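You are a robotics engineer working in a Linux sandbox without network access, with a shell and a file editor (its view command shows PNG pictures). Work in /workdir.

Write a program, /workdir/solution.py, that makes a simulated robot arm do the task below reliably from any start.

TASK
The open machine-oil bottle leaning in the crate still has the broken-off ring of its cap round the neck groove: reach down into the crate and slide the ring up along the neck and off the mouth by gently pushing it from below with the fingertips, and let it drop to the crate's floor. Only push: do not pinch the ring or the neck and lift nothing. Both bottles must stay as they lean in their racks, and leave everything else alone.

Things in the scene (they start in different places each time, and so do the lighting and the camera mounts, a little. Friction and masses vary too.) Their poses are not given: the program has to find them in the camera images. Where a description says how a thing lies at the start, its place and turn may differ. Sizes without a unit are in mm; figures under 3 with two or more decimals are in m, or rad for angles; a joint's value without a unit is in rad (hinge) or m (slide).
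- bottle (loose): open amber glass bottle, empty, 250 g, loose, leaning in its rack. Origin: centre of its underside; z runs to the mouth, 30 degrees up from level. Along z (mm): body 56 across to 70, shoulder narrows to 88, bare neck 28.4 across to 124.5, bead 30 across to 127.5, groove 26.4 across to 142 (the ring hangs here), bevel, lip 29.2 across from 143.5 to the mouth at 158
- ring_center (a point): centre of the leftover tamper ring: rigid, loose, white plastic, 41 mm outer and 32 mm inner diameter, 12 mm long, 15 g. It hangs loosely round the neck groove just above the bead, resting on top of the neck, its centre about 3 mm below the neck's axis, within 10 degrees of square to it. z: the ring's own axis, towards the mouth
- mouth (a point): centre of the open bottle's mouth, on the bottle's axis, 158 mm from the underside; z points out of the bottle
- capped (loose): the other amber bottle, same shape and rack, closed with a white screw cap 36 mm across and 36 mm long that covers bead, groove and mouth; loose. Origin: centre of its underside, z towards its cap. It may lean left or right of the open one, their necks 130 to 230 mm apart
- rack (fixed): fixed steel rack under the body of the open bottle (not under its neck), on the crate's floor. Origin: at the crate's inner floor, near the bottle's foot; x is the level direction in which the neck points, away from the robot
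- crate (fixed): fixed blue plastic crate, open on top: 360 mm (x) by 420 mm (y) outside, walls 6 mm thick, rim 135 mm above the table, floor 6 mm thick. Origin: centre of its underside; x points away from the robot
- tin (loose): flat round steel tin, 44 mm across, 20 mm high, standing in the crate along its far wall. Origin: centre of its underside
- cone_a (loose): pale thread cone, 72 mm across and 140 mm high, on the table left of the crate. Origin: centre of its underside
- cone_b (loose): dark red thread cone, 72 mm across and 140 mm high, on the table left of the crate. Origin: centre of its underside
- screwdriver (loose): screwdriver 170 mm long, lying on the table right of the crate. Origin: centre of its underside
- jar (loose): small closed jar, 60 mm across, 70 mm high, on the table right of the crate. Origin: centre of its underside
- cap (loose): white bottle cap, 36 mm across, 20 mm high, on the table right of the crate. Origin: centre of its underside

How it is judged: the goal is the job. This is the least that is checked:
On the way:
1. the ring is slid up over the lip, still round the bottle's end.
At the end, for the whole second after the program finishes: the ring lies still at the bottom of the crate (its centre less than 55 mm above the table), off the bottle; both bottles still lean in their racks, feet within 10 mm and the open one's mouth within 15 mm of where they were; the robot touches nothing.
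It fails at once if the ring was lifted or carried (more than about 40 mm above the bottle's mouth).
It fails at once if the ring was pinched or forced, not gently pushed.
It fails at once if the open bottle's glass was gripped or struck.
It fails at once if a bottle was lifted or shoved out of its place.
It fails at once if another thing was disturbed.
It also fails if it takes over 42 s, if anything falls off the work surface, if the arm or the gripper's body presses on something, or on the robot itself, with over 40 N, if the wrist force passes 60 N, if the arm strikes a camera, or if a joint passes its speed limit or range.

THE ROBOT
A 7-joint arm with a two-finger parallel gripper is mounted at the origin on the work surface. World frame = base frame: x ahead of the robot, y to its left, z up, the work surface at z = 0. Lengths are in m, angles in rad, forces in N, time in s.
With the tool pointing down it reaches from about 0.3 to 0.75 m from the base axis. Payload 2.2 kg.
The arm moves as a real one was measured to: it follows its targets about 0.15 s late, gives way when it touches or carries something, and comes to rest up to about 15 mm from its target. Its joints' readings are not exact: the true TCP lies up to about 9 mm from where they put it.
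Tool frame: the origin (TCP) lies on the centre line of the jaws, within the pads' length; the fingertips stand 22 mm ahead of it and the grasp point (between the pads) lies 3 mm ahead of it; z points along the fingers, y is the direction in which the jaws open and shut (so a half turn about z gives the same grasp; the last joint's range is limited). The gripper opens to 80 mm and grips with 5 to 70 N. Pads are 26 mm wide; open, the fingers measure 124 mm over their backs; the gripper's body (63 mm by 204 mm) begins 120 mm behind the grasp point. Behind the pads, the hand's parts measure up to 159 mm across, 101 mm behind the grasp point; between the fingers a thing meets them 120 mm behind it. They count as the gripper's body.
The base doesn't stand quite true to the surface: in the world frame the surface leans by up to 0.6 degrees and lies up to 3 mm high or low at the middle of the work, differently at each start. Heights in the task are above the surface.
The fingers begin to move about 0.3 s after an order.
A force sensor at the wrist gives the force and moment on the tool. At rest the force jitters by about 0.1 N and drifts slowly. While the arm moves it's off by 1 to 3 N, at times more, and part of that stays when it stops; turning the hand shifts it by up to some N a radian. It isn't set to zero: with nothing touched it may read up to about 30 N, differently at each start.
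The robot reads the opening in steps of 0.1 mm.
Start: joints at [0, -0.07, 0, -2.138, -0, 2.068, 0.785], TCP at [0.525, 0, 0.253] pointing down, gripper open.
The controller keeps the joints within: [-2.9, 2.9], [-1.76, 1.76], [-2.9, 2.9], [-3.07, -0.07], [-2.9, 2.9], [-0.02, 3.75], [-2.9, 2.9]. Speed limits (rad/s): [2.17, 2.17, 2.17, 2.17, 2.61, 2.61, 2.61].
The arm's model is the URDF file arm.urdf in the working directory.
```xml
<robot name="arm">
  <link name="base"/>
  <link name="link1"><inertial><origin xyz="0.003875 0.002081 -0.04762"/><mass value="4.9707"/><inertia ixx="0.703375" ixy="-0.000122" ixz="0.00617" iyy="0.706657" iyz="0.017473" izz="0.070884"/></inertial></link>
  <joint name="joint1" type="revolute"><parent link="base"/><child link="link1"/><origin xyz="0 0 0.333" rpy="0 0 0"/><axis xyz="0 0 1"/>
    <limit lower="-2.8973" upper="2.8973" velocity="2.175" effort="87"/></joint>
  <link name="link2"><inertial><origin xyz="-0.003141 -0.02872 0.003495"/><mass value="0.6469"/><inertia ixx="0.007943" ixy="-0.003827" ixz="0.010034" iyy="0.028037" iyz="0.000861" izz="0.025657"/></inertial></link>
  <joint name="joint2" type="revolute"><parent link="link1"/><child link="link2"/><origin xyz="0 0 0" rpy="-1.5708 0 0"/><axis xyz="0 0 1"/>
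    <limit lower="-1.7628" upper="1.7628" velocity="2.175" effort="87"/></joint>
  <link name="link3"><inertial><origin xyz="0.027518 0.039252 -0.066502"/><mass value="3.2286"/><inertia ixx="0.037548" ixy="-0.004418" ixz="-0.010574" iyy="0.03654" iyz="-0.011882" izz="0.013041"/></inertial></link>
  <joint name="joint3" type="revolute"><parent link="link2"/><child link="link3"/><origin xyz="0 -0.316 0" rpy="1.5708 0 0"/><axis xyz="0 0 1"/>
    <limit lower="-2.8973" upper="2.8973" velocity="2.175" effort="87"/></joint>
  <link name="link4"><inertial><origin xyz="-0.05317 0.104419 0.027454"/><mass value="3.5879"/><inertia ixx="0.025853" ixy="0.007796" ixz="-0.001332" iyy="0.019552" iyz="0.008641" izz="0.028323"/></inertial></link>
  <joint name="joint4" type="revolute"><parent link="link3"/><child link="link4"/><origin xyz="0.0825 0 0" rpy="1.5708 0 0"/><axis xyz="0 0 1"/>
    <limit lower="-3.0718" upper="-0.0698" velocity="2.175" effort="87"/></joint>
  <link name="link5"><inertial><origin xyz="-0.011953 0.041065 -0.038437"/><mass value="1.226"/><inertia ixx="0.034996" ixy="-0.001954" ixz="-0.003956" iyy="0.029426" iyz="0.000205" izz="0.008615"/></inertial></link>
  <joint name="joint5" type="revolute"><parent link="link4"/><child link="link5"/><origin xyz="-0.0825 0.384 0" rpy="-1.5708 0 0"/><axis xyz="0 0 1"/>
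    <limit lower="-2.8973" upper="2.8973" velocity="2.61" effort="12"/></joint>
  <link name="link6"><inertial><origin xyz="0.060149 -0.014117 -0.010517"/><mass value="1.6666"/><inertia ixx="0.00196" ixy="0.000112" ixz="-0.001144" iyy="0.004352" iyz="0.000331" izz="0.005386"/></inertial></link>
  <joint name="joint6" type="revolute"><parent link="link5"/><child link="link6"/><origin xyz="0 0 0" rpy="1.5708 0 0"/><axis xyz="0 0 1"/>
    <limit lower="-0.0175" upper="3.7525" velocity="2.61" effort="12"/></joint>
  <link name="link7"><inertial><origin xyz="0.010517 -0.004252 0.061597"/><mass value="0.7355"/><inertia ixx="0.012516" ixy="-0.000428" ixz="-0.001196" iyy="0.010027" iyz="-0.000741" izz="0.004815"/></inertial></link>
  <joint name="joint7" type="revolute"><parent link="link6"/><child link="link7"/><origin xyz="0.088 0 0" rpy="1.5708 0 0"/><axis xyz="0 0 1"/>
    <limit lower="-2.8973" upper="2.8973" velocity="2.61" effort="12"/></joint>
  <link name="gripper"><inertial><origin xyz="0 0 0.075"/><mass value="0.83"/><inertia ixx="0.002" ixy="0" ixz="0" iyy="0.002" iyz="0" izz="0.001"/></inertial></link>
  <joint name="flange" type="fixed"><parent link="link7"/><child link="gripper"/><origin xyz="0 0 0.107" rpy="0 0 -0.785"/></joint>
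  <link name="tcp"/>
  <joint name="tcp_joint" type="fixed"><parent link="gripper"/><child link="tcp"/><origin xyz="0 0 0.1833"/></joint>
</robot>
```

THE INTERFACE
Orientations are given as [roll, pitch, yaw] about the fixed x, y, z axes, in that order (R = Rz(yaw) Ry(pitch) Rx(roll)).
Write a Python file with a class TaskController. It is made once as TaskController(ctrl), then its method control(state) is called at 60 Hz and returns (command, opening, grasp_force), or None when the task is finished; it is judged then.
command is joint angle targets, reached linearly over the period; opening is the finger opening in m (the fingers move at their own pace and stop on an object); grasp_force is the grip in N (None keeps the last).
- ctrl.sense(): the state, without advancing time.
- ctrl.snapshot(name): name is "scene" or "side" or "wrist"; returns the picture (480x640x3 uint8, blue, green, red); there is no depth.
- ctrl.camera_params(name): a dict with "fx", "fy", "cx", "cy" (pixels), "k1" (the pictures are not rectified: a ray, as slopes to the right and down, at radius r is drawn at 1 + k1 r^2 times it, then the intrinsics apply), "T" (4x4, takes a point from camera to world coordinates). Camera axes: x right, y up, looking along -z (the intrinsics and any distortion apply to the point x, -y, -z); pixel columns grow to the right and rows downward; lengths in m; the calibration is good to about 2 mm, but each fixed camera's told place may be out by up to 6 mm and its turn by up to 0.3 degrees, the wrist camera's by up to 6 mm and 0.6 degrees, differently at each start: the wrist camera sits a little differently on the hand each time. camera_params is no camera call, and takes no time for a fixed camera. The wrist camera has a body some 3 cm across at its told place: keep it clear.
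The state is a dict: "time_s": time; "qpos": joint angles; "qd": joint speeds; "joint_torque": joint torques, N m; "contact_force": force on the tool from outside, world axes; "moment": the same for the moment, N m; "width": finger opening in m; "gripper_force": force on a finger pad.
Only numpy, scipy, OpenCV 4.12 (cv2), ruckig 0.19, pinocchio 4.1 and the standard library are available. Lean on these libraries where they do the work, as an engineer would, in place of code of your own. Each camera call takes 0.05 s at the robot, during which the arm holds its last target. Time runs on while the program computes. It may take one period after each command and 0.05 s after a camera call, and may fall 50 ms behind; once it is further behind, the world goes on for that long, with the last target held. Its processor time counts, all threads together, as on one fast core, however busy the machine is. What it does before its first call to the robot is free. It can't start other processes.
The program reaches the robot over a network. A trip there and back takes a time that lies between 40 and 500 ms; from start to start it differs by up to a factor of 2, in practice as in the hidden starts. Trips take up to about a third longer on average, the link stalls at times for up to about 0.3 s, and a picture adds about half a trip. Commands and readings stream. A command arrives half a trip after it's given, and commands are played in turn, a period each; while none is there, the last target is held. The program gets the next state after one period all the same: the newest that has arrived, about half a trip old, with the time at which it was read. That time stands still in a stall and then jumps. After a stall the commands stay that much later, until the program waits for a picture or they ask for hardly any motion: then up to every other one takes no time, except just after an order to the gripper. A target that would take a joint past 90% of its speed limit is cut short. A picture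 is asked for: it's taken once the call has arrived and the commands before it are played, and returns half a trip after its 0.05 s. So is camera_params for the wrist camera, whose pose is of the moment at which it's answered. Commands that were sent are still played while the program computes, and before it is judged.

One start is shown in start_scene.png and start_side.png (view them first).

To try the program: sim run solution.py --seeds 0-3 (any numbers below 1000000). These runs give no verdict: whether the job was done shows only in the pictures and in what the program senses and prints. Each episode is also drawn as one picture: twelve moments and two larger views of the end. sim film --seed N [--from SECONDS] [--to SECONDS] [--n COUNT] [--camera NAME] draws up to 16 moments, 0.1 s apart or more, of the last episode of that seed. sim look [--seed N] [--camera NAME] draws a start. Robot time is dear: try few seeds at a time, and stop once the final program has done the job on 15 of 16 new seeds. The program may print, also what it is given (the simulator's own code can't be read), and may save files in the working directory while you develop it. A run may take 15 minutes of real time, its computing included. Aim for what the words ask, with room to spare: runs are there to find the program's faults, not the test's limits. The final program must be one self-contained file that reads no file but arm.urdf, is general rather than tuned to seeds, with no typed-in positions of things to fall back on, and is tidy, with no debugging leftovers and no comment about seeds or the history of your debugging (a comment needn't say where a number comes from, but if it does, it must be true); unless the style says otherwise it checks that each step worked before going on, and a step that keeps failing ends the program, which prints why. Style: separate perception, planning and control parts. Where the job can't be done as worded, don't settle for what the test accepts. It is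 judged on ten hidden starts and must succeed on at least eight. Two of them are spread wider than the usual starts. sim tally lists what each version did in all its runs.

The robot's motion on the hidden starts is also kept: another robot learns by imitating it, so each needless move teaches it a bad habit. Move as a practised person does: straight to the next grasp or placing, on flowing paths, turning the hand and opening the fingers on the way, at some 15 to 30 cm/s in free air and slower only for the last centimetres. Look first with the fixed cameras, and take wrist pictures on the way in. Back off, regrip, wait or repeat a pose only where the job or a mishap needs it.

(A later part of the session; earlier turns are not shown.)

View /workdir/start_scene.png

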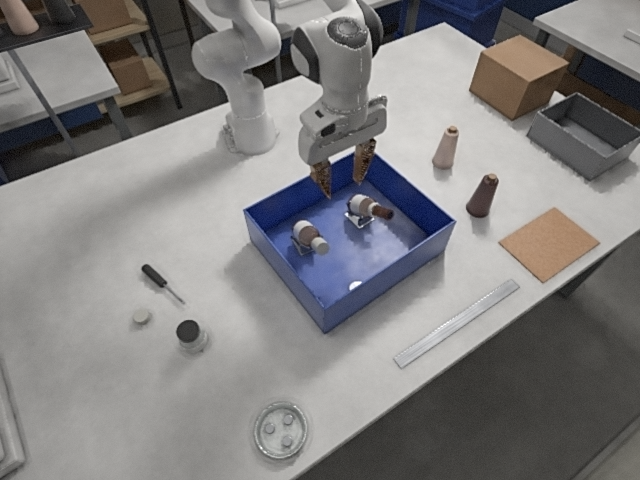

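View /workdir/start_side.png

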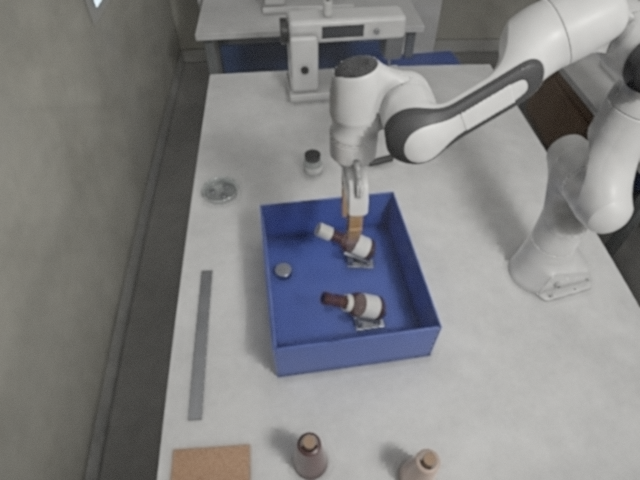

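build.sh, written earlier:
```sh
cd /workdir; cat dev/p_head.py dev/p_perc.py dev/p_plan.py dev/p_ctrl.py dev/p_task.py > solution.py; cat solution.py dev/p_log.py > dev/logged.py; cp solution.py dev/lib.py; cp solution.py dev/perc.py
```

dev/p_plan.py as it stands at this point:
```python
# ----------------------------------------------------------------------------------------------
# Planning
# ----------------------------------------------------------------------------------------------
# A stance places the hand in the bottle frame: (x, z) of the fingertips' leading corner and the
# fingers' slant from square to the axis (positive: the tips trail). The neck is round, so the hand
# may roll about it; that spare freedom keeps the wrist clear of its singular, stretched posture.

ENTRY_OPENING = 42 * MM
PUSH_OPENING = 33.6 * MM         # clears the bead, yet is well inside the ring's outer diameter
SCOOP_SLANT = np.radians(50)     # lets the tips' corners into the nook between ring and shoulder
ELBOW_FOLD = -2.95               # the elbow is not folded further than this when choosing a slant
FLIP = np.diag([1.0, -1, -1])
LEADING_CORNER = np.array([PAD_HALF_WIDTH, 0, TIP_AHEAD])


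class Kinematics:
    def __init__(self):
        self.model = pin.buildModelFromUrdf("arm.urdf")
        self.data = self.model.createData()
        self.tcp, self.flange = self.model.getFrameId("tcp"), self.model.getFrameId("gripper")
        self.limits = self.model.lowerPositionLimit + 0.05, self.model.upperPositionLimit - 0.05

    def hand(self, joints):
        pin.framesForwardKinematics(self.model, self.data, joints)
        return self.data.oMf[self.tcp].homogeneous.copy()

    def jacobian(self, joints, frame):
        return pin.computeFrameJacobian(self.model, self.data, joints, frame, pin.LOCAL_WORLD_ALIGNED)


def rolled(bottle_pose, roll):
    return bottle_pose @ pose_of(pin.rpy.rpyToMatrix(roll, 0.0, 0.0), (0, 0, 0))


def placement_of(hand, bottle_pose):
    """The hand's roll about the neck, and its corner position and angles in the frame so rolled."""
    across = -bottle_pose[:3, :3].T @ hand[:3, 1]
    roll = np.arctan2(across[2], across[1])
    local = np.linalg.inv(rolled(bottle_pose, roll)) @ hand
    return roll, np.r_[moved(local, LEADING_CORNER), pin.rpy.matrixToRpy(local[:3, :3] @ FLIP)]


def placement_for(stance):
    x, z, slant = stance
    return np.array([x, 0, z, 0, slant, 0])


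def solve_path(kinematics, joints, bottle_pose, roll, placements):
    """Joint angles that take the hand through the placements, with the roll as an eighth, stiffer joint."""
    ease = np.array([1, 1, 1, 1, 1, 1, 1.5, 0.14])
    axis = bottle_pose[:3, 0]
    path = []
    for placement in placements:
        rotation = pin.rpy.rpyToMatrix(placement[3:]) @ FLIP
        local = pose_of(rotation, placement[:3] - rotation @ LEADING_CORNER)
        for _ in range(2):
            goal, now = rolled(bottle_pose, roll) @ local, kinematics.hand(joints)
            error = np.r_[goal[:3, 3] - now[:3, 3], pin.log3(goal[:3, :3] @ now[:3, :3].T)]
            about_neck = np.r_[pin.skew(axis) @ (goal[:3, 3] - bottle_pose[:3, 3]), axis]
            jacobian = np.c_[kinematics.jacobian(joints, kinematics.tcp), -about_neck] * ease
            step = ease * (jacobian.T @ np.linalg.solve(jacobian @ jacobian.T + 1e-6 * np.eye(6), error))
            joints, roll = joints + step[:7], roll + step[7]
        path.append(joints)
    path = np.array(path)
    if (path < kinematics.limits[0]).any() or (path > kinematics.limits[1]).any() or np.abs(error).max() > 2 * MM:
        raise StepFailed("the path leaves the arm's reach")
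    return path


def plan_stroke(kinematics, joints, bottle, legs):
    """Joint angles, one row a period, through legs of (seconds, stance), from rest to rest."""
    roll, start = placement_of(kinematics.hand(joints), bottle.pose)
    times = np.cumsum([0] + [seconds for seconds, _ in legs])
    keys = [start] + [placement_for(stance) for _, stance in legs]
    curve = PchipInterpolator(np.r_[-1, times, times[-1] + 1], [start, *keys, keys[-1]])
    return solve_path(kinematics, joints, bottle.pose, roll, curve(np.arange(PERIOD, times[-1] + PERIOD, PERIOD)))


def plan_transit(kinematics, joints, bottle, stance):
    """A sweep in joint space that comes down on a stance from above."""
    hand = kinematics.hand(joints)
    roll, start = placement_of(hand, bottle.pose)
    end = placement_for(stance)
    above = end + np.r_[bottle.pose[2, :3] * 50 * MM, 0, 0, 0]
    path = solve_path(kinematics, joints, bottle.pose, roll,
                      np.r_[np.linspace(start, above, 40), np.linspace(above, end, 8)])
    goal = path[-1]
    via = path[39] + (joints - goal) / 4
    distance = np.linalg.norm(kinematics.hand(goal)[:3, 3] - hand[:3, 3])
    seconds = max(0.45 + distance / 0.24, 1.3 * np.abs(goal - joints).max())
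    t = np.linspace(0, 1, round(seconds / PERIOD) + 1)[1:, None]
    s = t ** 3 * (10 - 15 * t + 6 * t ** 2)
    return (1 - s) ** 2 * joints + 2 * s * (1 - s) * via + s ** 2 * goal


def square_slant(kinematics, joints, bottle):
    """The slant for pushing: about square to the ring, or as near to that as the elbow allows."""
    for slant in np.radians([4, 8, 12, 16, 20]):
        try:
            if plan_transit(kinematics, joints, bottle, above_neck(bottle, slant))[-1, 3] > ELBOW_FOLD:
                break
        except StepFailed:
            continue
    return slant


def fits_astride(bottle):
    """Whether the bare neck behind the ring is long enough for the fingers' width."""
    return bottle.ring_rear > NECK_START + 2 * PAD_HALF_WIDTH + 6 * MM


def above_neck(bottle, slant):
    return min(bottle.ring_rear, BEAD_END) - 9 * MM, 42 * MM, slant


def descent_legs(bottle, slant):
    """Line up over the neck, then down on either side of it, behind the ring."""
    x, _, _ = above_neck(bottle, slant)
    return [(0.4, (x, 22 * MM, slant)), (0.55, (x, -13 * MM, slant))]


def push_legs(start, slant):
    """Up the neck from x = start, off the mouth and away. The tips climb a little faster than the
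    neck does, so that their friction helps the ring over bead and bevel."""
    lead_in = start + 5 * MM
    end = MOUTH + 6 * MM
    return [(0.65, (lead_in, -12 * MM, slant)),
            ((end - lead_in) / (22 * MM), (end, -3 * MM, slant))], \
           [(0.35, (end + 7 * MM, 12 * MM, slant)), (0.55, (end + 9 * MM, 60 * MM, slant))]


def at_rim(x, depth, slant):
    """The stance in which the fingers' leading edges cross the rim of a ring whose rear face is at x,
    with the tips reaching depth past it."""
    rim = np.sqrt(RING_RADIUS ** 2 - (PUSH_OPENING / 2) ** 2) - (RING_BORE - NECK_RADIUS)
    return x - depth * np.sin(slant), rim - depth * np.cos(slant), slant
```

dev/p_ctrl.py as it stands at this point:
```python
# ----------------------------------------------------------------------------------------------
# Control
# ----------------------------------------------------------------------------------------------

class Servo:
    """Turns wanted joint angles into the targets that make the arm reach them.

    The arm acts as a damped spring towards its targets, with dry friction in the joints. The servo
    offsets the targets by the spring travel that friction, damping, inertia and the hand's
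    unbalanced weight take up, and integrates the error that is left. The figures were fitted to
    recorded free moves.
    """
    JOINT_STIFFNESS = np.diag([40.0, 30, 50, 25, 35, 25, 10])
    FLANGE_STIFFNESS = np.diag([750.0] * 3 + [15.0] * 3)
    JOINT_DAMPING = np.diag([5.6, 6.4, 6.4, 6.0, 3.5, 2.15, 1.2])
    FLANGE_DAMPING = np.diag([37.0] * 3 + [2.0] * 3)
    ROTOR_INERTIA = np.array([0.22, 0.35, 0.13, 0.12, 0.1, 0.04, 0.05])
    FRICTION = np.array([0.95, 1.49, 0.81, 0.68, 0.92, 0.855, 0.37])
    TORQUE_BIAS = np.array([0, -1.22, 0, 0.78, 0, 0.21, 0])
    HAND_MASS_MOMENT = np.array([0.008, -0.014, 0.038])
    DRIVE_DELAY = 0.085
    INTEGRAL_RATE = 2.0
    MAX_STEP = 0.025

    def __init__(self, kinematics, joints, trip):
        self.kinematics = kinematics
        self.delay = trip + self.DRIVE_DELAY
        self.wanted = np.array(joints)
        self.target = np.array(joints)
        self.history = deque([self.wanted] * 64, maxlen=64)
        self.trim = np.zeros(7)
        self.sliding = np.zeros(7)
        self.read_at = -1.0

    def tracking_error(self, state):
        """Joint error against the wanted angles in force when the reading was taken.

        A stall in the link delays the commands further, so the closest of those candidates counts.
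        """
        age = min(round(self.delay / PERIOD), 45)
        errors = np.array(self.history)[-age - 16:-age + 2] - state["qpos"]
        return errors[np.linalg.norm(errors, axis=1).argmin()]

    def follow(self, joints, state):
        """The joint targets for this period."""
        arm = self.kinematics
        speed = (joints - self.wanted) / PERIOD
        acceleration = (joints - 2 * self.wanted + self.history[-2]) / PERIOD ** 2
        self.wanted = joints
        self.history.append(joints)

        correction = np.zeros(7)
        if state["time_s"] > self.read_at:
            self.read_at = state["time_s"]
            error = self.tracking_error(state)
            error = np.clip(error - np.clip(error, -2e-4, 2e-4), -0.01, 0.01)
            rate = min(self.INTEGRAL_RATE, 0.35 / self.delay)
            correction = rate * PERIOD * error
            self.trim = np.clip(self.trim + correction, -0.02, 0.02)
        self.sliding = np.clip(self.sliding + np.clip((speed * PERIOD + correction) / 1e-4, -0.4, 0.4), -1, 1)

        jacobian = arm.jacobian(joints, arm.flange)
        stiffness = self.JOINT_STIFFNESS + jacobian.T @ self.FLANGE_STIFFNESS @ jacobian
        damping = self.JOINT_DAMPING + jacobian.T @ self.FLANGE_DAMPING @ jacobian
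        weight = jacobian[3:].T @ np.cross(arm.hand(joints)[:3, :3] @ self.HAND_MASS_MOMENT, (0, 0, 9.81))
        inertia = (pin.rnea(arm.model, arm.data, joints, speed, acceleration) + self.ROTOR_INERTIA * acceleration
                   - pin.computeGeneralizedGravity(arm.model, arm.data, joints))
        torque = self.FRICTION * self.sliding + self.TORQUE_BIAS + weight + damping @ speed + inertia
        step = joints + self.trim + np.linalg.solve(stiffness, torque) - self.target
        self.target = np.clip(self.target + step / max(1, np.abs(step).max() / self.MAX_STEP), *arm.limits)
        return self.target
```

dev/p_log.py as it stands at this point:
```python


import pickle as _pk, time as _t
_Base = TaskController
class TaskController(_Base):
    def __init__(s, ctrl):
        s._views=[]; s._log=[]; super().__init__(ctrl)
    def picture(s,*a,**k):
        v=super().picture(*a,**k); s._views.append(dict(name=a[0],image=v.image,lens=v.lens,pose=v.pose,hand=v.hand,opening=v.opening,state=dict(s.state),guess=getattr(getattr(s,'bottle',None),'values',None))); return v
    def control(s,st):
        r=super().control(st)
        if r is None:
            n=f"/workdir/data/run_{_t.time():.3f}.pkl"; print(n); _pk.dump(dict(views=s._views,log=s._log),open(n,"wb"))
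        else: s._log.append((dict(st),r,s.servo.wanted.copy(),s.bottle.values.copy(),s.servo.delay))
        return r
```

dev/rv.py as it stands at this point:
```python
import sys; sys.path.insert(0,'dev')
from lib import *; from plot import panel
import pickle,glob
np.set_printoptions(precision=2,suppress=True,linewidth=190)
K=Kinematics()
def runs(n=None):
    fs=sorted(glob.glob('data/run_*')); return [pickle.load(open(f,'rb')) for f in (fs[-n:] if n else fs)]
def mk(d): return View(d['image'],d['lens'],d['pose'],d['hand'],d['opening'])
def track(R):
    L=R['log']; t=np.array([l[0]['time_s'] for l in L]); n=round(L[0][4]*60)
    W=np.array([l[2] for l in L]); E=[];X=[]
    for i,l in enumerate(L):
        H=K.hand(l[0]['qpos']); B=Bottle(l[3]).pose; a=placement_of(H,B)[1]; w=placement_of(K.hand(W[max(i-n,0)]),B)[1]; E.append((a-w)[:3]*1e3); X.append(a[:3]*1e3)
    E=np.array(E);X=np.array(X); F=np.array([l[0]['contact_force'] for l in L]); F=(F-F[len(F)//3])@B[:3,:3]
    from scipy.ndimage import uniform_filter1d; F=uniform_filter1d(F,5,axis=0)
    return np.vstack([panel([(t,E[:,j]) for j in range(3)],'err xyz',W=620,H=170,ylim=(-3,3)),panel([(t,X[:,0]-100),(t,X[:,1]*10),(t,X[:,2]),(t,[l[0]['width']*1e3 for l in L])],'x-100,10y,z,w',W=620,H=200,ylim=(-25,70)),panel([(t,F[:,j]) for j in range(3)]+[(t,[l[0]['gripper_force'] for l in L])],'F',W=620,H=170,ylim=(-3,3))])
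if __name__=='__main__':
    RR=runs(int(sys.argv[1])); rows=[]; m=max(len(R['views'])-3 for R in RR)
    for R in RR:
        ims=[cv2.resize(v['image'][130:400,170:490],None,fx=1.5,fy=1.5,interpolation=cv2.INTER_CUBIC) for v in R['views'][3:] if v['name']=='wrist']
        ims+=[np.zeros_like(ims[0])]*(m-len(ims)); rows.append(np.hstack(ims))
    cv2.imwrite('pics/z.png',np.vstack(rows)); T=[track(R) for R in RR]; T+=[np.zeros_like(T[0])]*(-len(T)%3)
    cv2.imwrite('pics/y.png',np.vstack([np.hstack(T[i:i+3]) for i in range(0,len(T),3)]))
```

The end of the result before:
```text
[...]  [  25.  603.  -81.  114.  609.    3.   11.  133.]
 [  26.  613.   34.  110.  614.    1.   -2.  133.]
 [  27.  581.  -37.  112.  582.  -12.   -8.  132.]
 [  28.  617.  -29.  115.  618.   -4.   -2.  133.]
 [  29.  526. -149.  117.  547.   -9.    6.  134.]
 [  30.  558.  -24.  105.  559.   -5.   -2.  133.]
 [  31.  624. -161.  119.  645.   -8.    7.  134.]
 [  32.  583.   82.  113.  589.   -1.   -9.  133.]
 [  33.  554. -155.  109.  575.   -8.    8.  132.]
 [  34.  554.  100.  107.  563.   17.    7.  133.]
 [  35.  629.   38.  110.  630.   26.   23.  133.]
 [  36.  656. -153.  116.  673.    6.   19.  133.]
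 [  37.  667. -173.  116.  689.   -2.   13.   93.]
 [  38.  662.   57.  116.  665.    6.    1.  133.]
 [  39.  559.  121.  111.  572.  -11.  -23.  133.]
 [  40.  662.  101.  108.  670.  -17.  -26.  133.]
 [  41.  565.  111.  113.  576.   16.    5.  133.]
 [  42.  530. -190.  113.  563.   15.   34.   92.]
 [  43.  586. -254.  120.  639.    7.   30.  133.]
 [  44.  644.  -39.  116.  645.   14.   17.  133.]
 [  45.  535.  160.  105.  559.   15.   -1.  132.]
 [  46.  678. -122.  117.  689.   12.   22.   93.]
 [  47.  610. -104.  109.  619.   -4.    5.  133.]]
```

```bash
cd /workdir; cat > dev/t7.py <<'E'
import sys; sys.path.insert(0,'dev')
from lib import *
def clear(st,w):
    x,z,b=st; a,u=np.meshgrid(np.linspace(0,.026,27),np.linspace(0,.04,11)); X=x-a*np.cos(b)+u*np.sin(b); Z=z+a*np.sin(b)+u*np.cos(b); r=np.hypot(Z,w/2)
    xs=np.linspace(0.03,.088,200); rs=np.interp(xs,*PROFILE.T); d=np.hypot(X[...,None]-xs,r[...,None]-rs).min(-1)*np.sign(r-np.interp(X,*PROFILE.T)); return d.min()*1e3
def st(s,d,b,w): rim=np.sqrt(RING_RADIUS**2-w*w/4)-.0018; return s-d*np.sin(b),rim-d*np.cos(b),b
if __name__=='__main__':
  for w in (20,26,30,32,33.6,35):
    print(w,[max(d for d in np.arange(-3,9,.25) if clear(st(.088,d*MM,np.radians(b),w*MM),w*MM)>0) for b in (40,45,50,55,60)])
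  w=.0336
  for d in (5,7,10,14,20): print('d',d,[(b,min(s for s in range(88,125) if clear(st(s*MM,d*MM,np.radians(b),w),w)>2)) for b in (50,45,40,35,30,25,20,15,10,4)])
E
python3 dev/t7.py | sed 's/np.float64//g'
```

```text
20 [(3.75), (4.0), (4.0), (4.25), (4.25)]
26 [(3.25), (4.5), (4.75), (4.75), (4.75)]
30 [(2.75), (4.25), (5.0), (5.25), (5.25)]
32 [(2.25), (4.0), (5.0), (5.5), (5.5)]
33.6 [(2.0), (3.75), (5.0), (5.5), (5.75)]
35 [(1.5), (3.5), (4.75), (5.5), (6.0)]
d 5 [(50, 92), (45, 93), (40, 96), (35, 100), (30, 103), (25, 105), (20, 108), (15, 110), (10, 112), (4, 113)]
d 7 [(50, 94), (45, 96), (40, 99), (35, 102), (30, 105), (25, 108), (20, 110), (15, 112), (10, 113), (4, 114)]
d 10 [(50, 98), (45, 100), (40, 104), (35, 106), (30, 109), (25, 111), (20, 113), (15, 114), (10, 115), (4, 115)]
d 14 [(50, 103), (45, 106), (40, 109), (35, 112), (30, 114), (25, 115), (20, 116), (15, 117), (10, 116), (4, 115)]
d 20 [(50, 111), (45, 114), (40, 117), (35, 119), (30, 120), (25, 120), (20, 120), (15, 118), (10, 117), (4, 115)]
```

```bash
cd /workdir; python3 - <<'E'
s=open('dev/p_plan.py').read()
s=s.replace('np.radians(50)  ','np.radians(54)  ')
a=s.index('def push_legs'); 
s=s[:a]+'''def push_legs(start, slant):
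    """Up the neck from x = start and off the mouth.

    The tips climb a little faster than the neck, so that their friction helps the ring over the bevel.
    """
    lead_in, end = start + 5 * MM, MOUTH + 6 * MM
    return [(0.65, (lead_in, -12 * MM, slant)), ((end - lead_in) / PUSH_SPEED, (end, -3 * MM, slant))]


def exit_legs(slant):
    """On past the mouth and up out of the crate."""
    return [(0.35, (MOUTH + 13 * MM, 12 * MM, slant)), (0.6, (MOUTH + 15 * MM, 60 * MM, slant))]


def at_rim(x, depth, slant, gap=0.0):
    """The stance in which the fingers' leading edges pass gap behind the rim of a ring whose rear face
    is at x, and the tips reach depth beyond that rim."""
    rim = np.sqrt(RING_RADIUS ** 2 - (PUSH_OPENING / 2) ** 2) - (RING_BORE - NECK_RADIUS)
    sin, cos = np.sin(slant), np.cos(slant)
    return x - depth * sin - gap * cos, rim - depth * cos + gap * sin, slant


def over_nook(bottle, height):
    """Lined up with the nook between the shoulder and a ring that has slipped down to it."""
    return at_rim(max(bottle.ring_rear, NECK_START), -height, SCOOP_SLANT, gap=1.8 * MM)


def scoop_legs(bottle, depth):
    """Tips into the nook, up to the ring, and a first short push."""
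    x = max(bottle.ring_rear, NECK_START)
    return [(0.9, over_nook(bottle, -depth)), (0.5, at_rim(x, depth, SCOOP_SLANT)),
            (1.0, at_rim(x + 9 * MM, 7 * MM, SCOOP_SLANT))]


def righting_stages(start, slant):
    """Strokes that push a scooped ring on from x = start and over the bead, while the fingers turn square
    as fast as the shoulder behind them allows. Each comes with the x at which it leaves the ring."""
    half_way = max(start, 107 * MM)
    at_bead = max(start, BEAD_END - 3 * MM - RING_LENGTH)
    over = at_bead + 9 * MM
    return [([(1.8, at_rim(half_way, 8 * MM, np.radians(30)))], half_way),
            ([(1.4, at_rim(at_bead, 10 * MM, max(slant, np.radians(15)))),
              (0.9, at_rim(at_bead + 4 * MM, 6 * MM, slant + np.radians(5))),
              (1.2, at_rim(over, 22 * MM, slant))], over)]


'''
s=s.replace("SCOOP_SLANT = ","PUSH_SPEED = 22 * MM\nSCOOP_SLANT = ")
open('dev/p_plan.py','w').write(s)
E
cat > dev/p_task.py <<'E'
class ForceWatch:
    """Notices a quick rise of the wrist force; the sensor's offset and slow drift cancel out."""

    def __init__(self):
        self.readings = deque(maxlen=60)

    def add(self, force):
        self.readings.append(force)

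    def rise(self):
        if len(self.readings) < 15:
            return 0.0
        forces = np.array(self.readings)
        return np.linalg.norm(forces[-5:].mean(0) - np.median(forces[:-10], axis=0))


# ----------------------------------------------------------------------------------------------
# The task
# ----------------------------------------------------------------------------------------------

class Mishap(StepFailed):
    """A step did not work, but may after backing off."""


class TaskController:
    """Runs the job as a generator that yields the joint targets, one set a period."""
    ATTEMPTS = 3
    LAST_START = 22.0            # no attempt starts later than this
    LAST_WAIT = 39.0
    GENTLE, BUMP = 2.0, 5.0      # rises of wrist force that stop a push, and a move in free air
    GRIP = 5.0

    def __init__(self, ctrl):
        self.ctrl = ctrl
        self.kinematics = Kinematics()
        self.watch = ForceWatch()
        self.state = ctrl.sense()
        self.opening = 80 * MM
        self.scoop_depth = 2.8 * MM
        self.calibration_views = []
        self.steps = self.job()

    def control(self, state):
        self.state = state
        try:
            return next(self.steps), self.opening, self.GRIP
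        except StopIteration:
            return None
        except StepFailed as failure:
            print("Stopped:", failure)
            return None

    def job(self):
        self.survey()
        for attempt in range(1, self.ATTEMPTS + 1):
            try:
                yield from self.take_ring_off()
                break
            except Mishap as mishap:
                print(f"Attempt {attempt}: {mishap}")
                yield from self.back_off()
                if attempt == self.ATTEMPTS or self.state["time_s"] > self.LAST_START:
                    raise StepFailed("the ring is still on the bottle") from mishap
        yield from self.see_ring_rest()

    # Steps

    def survey(self):
        """Find the open bottle from the start pose, and time the link on the way."""
        views = [self.picture(name, self.ctrl.camera_params(name)) for name in ("scene", "side")]
        asked = self.state["time_s"]
        self.lens = self.ctrl.camera_params("wrist")
        answered = self.ctrl.sense()["time_s"]
        views.append(self.picture("wrist", self.lens))
        trip = max(min(answered - asked, (self.state["time_s"] - answered - 0.05) / 1.5), 0.04)
        self.servo = Servo(self.kinematics, self.state["qpos"], trip)
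        self.told_mount = self.mount = np.linalg.inv(views[-1].hand) @ self.lens["T"]
        self.calibration_views.append(views[-1])
        self.bottle = find_open_bottle(views)
        self.slant = square_slant(self.kinematics, self.servo.wanted, self.bottle)

    def take_ring_off(self):
        yield from self.hover()
        if fits_astride(self.bottle):
            yield from self.get_astride()
        else:
            yield from self.scoop()
        self.opening = PUSH_OPENING
        _, placement = placement_of(self.kinematics.hand(self.servo.wanted), self.bottle.pose)
        push = push_legs(placement[0], self.slant)
        path = plan_stroke(self.kinematics, self.servo.wanted, self.bottle, push + exit_legs(self.slant))
        pushing = round(sum(seconds for seconds, _ in push) / PERIOD) + self.servo.lag
        yield from self.move(path[:pushing], self.GENTLE)
        yield from self.move(path[pushing:], self.BUMP)
        self.last_view = yield from self.look()
        guess, _ = register([self.last_view], self.bottle, 10 * MM, (), [LABEL[0] + RING_LENGTH])
        ring_x = find_ring(self.last_view, guess)
        if ring_x is not None:
            self.bottle = replace(guess, ring_x=ring_x)
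            raise Mishap("the fingers passed the ring without taking it along")

    def hover(self):
        """Go above the neck, in the attitude that suits where the ring is, and measure from there."""
        for _ in range(2):
            astride = fits_astride(self.bottle)
            self.opening = ENTRY_OPENING if astride else PUSH_OPENING
            stance = above_neck(self.bottle, self.slant) if astride else over_nook(self.bottle, 40 * MM)
            yield from self.move(plan_transit(self.kinematics, self.servo.wanted, self.bottle, stance))
            yield from self.measure(6 * MM, calibrate=True)
            if fits_astride(self.bottle) == astride:
                return
        raise Mishap("the pictures disagree on where the ring is")

    def get_astride(self):
        yield from self.stroke(descent_legs(self.bottle, self.slant), self.BUMP)
        placement = yield from self.measure(2 * MM)
        if placement[0] > self.bottle.ring_rear or abs(placement[1]) > ENTRY_OPENING / 2 - NECK_RADIUS:
            raise Mishap("the fingers are not astride the neck behind the ring")

    def scoop(self):
        """Fetch a ring that has slipped down the neck, and end astride the neck behind it."""
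        yield from self.stroke([(0.5, over_nook(self.bottle, 20 * MM)), (0.6, over_nook(self.bottle, 5 * MM))],
                               self.BUMP)
        yield from self.measure(2 * MM, calibrate=True)
        first = max(self.bottle.ring_rear, NECK_START) + 9 * MM
        stages = [(scoop_legs(self.bottle, self.scoop_depth), first)] + righting_stages(first, self.slant)
        for legs, ring_rear in stages:
            yield from self.stroke(legs, self.GENTLE)
            self.bottle = replace(self.bottle, ring_x=ring_rear + RING_LENGTH / 2)
            yield from self.measure(2 * MM)
            if self.bottle.ring_rear < ring_rear - 6 * MM:
                self.scoop_depth += 1.5 * MM
                raise Mishap("the fingertips slipped over the ring")

    def back_off(self):
        """Draw the fingers away from the ring along their own length."""
        _, (x, _, z, _, slant, _) = placement_of(self.kinematics.hand(self.state["qpos"]), self.bottle.pose)
        x -= 2 * MM
        yield from self.stroke([(0.4, (x, z, slant)),
                                (0.9, (x + 45 * MM * np.sin(slant), z + 45 * MM * np.cos(slant), slant))])
        yield from self.settle()

    def see_ring_rest(self):
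        """Wait until nothing white moves in the crate, and say where the ring lies."""
        before = self.last_view
        while True:
            yield from self.hold(round(0.15 / PERIOD))
            view = self.picture("wrist", self.lens, self.mount)
            if not something_moved(before, view):
                break
            if self.state["time_s"] > self.LAST_WAIT:
                raise StepFailed("the ring is off the bottle but has not come to rest")
            before = view
        place = ring_on_floor(view, self.bottle)
        if place is None:
            print("Done: the neck is bare and nothing moves, but the ring was not seen lying flat on the floor")
        else:
            print(f"Done: the ring lies on the crate's floor at x = {place[0]:.3f}, y = {place[1]:.3f}")

    # Moving and looking

    def move(self, path, limit=np.inf):
        for joints in path:
            self.watch.add(self.state["contact_force"])
            if self.watch.rise() > limit:
                raise Mishap(f"the fingers met more than {limit:.0f} N of resistance")
            yield self.servo.follow(joints, self.state)

    def stroke(self, legs, limit=np.inf):
        yield from self.move(plan_stroke(self.kinematics, self.servo.wanted, self.bottle, legs), limit)

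    def hold(self, periods):
        yield from self.move([self.servo.wanted] * periods)

    def settle(self):
        """Hold until the readings show the hand at rest on its goal, or for a second at most."""
        goal = self.kinematics.hand(self.servo.wanted)[:3, 3]
        yield from self.hold(self.servo.lag - 3)
        for _ in range(60):
            joints = self.state["qpos"]
            speed = np.linalg.norm(self.kinematics.jacobian(joints, self.kinematics.tcp)[:3] @ self.state["qd"])
            if speed < 5 * MM and np.linalg.norm(self.kinematics.hand(joints)[:3, 3] - goal) < 3 * MM:
                return
            yield from self.hold(1)

    def picture(self, name, lens, mount=None):
        image = self.ctrl.snapshot(name)
        self.state = self.ctrl.sense()
        hand = self.kinematics.hand(self.state["qpos"])
        return View(image, lens, lens["T"] if mount is None else hand @ mount, hand, self.state["width"])

    def look(self):
        yield from self.settle()
        return self.picture("wrist", self.lens, self.mount)

    def measure(self, doubt, calibrate=False):
        """Update the bottle from a wrist picture; returns the hand's placement against it."""
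        for tries_left in (1, 0):
            view = yield from self.look()
            try:
                if calibrate:
                    self.mount = calibrate_mount(self.told_mount, self.calibration_views + [view])
                    self.calibration_views.append(view)
                    view = replace(view, pose=view.hand @ self.mount)
                self.bottle = measure_bottle(view, self.bottle, doubt)
                return placement_of(view.hand, self.bottle.pose)[1]
            except StepFailed as failure:
                if not tries_left:
                    raise Mishap(str(failure)) from failure
E
python3 - <<'E'
s=open('/workdir/dev/p_ctrl.py').read()
s=s.replace("        self.delay = trip + self.DRIVE_DELAY\n","        self.delay = trip + self.DRIVE_DELAY\n        self.lag = min(round(self.delay / PERIOD), 45)       # the same in periods\n").replace("        age = min(round(self.delay / PERIOD), 45)\n","").replace("[-age - 16:-age + 2]","[-self.lag - 16:-self.lag + 2]")
open('/workdir/dev/p_ctrl.py','w').write(s)
s=open('/workdir/dev/p_log.py').read()
s=s.replace("    def control(s,st):","""    def measure(s,*a,**k):
        p=yield from super().measure(*a,**k); s._views[-1]['fit']=s.bottle.values; s._views[-1]['pose']=s._views[-1]['hand']@s.mount
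        np.set_printoptions(precision=1,suppress=True); b=s.bottle; print('t %.1f'%s.state['time_s'],'hand',p[:3]*1e3,np.degrees(p[3:]),'ring',np.array([b.ring_rear,b.ring_y])*1e3,np.degrees([b.ring_pitch,b.ring_yaw]),'b',b.place*1e3,np.degrees([b.yaw,b.pitch]),'m',(s.mount-s.told_mount)[:3,3]*1e3); return p
    def control(s,st):""").replace("s.servo.delay))","s.servo.delay,s.watch.rise()))")
open('/workdir/dev/p_log.py','w').write(s)
s=open('/workdir/dev/rv.py').read()
s=s.replace("Bottle(l[3])","Bottle.from_values(l[3])").replace("[l[0]['gripper_force'] for l in L]","[l[5] for l in L]").replace("fx=1.5,fy=1.5","fx=sc,fy=sc").replace("rows=[]; m=max(len(R['views'])-3 for R in RR)","rows=[]; m=max(len(R['views'])-3 for R in RR); sc=min(1.5,6/m)")
open('/workdir/dev/rv.py','w').write(s)
E
mkdir -p data/old; mv data/run_* data/old; sh dev/build.sh; sim run dev/logged.py --seeds 3-4; python3 dev/rv.py 2
```

View /workdir/pics/z.png

View /workdir/pics/y.png

```text
seed 3: ran (25.59 s, 1.25 s of it while the program computed)
  peaks (forces smoothed over 0.04 s; joint_speed as a share of its limit): {'wrist_N': 4.99, 'joint_speed': 0.62}
  printed:
    /workdir/dev/logged.py:266: RuntimeWarning: invalid value encountered in arccos
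      half = np.arccos(radius / np.hypot(eye[1], eye[2]))
    /workdir/dev/logged.py:127: RuntimeWarning: invalid value encountered in cast
      col, row = np.moveaxis(np.rint(pixels).astype(int), -1, 0)
    t 3.2 hand [127.1   4.9  37.6] [ 0.  54.8 -3.5] ring [88.1  0.3] [ 4.  -1.8] b [ 598.1 -233.6  108.4] [-4. 31.] m [ 1.6 -0.2  1.7]
    t 4.7 hand [92.4 -1.  14.5] [ 0.  54.1 -0.3] ring [87.6  0.1] [ 2.3 -0.7] b [ 598.1 -232.4  109.8] [-3.7 31.1] m [ 1.1 -0.   1.9]
    t 7.5 hand [90.4 -0.1  6.6] [ 0.  54.1  0.1] ring [90.1  0.1] [11. -1.] b [ 598.3 -232.4  109.9] [-3.8 31.2] m [ 1.1 -0.   1.9]
    Attempt 1: the fingertips slipped over the ring
    t 9.8 hand [120.9   0.9  33.5] [ 0.  53.9  0.1] ring [85.8  0.3] [18.6 -1.7] b [ 598.5 -233.4  110.7] [-3.9 31.1] m [0.9 0.1 2.2]
    t 11.4 hand [94.5 -0.6 15.8] [ 0.  54.  -0.1] ring [87.2  0.3] [21.2 -4.5] b [ 596.8 -232.8  108.7] [-3.8 31.1] m [0.3 0.4 3.6]
    t 14.2 hand [90.1  0.   6.2] [ 0.  54.2 -0.1] ring [91.2 -0. ] [10.8 -2.4] b [ 597.1 -232.7  109.2] [-3.7 31.3] m [0.3 0.4 3.6]
    t 16.3 hand [102.   -0.    3.9] [-0.  27.7  0.3] ring [101.2  -0.3] [-3.1  2.1] b [ 598.9 -232.3  108.3] [-3.9 28.9] m [0.3 0.4 3.6]
    t 20.1 hand [120.3   1.3 -13.1] [-0.   3.5  1.5] ring [118.5  -1. ] [-3.4  6.9] b [ 598.  -233.5  109.4] [-5.6 28.4] m [0.3 0.4 3.6]
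    Done: the neck is bare and nothing moves, but the ring was not seen lying flat on the floor
    /workdir/data/run_1799219995.716.pkl
seed 4: ran (23.26 s, 1.39 s of it while the program computed)
  peaks (forces smoothed over 0.04 s; joint_speed as a share of its limit): {'wrist_N': 5.1, 'joint_speed': 0.48}
  printed:
    /workdir/dev/logged.py:266: RuntimeWarning: invalid value encountered in arccos
      half = np.arccos(radius / np.hypot(eye[1], eye[2]))
    /workdir/dev/logged.py:127: RuntimeWarning: invalid value encountered in cast
      col, row = np.moveaxis(np.rint(pixels).astype(int), -1, 0)
    t 1.8 hand [109.    1.2  39.1] [ 0.  54.7  0.2] ring [84.  -0.1] [18.5 -0.7] b [574.    7.5 115.5] [-20.4  30.7] m [ 1.1 -0.3 -5.7]
    t 3.4 hand [90.6 -0.7 13.2] [ 0.  54.3 -0.1] ring [83.9  0.1] [14.1 -2.3] b [573.9   8.2 116.4] [-20.3  31. ] m [ 1.2 -0.4 -6.2]
    t 6.4 hand [89.9 -0.3  6.1] [ 0.  54.2  0. ] ring [87.7  0.3] [13.2 -2.8] b [574.3   8.2 116.9] [-20.3  31.1] m [ 1.2 -0.4 -6.2]
    Attempt 1: the fingertips slipped over the ring
    t 9.0 hand [118.7   1.7  35.3] [-0.  53.7  0.1] ring [83.8  0.2] [18.  -1.5] b [574.9   7.  117. ] [-20.3  30.8] m [ 1.5 -0.4 -6.8]
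    t 10.5 hand [91.3 -0.7 14.3] [ 0.  53.9  0.1] ring [83.5  0.2] [14.9 -1.9] b [574.8   7.8 116.9] [-20.4  30.7] m [ 1.7 -0.4 -7.2]
    t 13.3 hand [90.1 -0.2  5.9] [ 0.  54.4 -0.2] ring [88.3  0.2] [13.1 -2.7] b [575.3   7.7 117.8] [-20.3  31.1] m [ 1.7 -0.4 -7.2]
    Attempt 2: the fingertips slipped over the ring
    t 15.9 hand [119.5   1.5  35.2] [ 0.  53.6  0.1] ring [83.7  0. ] [18.2 -0.3] b [575.7   6.4 117.8] [-20.3  30.7] m [ 1.8 -0.4 -7.8]
    t 17.5 hand [91.3 -0.9 14. ] [ 0.  54.4 -0.2] ring [83.9  0.2] [14.3 -0.5] b [575.4   7.5 118.2] [-20.1  31.1] m [ 2.  -0.4 -8.3]
    t 20.4 hand [91.3 -0.4  6.4] [ 0.  53.6  0.4] ring [83.   0.2] [13.4 -1.2] b [575.3   7.7 117.4] [-20.5  30.7] m [ 2.  -0.4 -8.3]
    Attempt 3: the fingertips slipped over the ring
    Stopped: the ring is still on the bottle
    /workdir/data/run_1799219994.758.pkl
seed 3 drawn, picture: /workdir/pics/film_26_3.png
seed 4 drawn, picture: /workdir/pics/film_26_4.png
2 run
```

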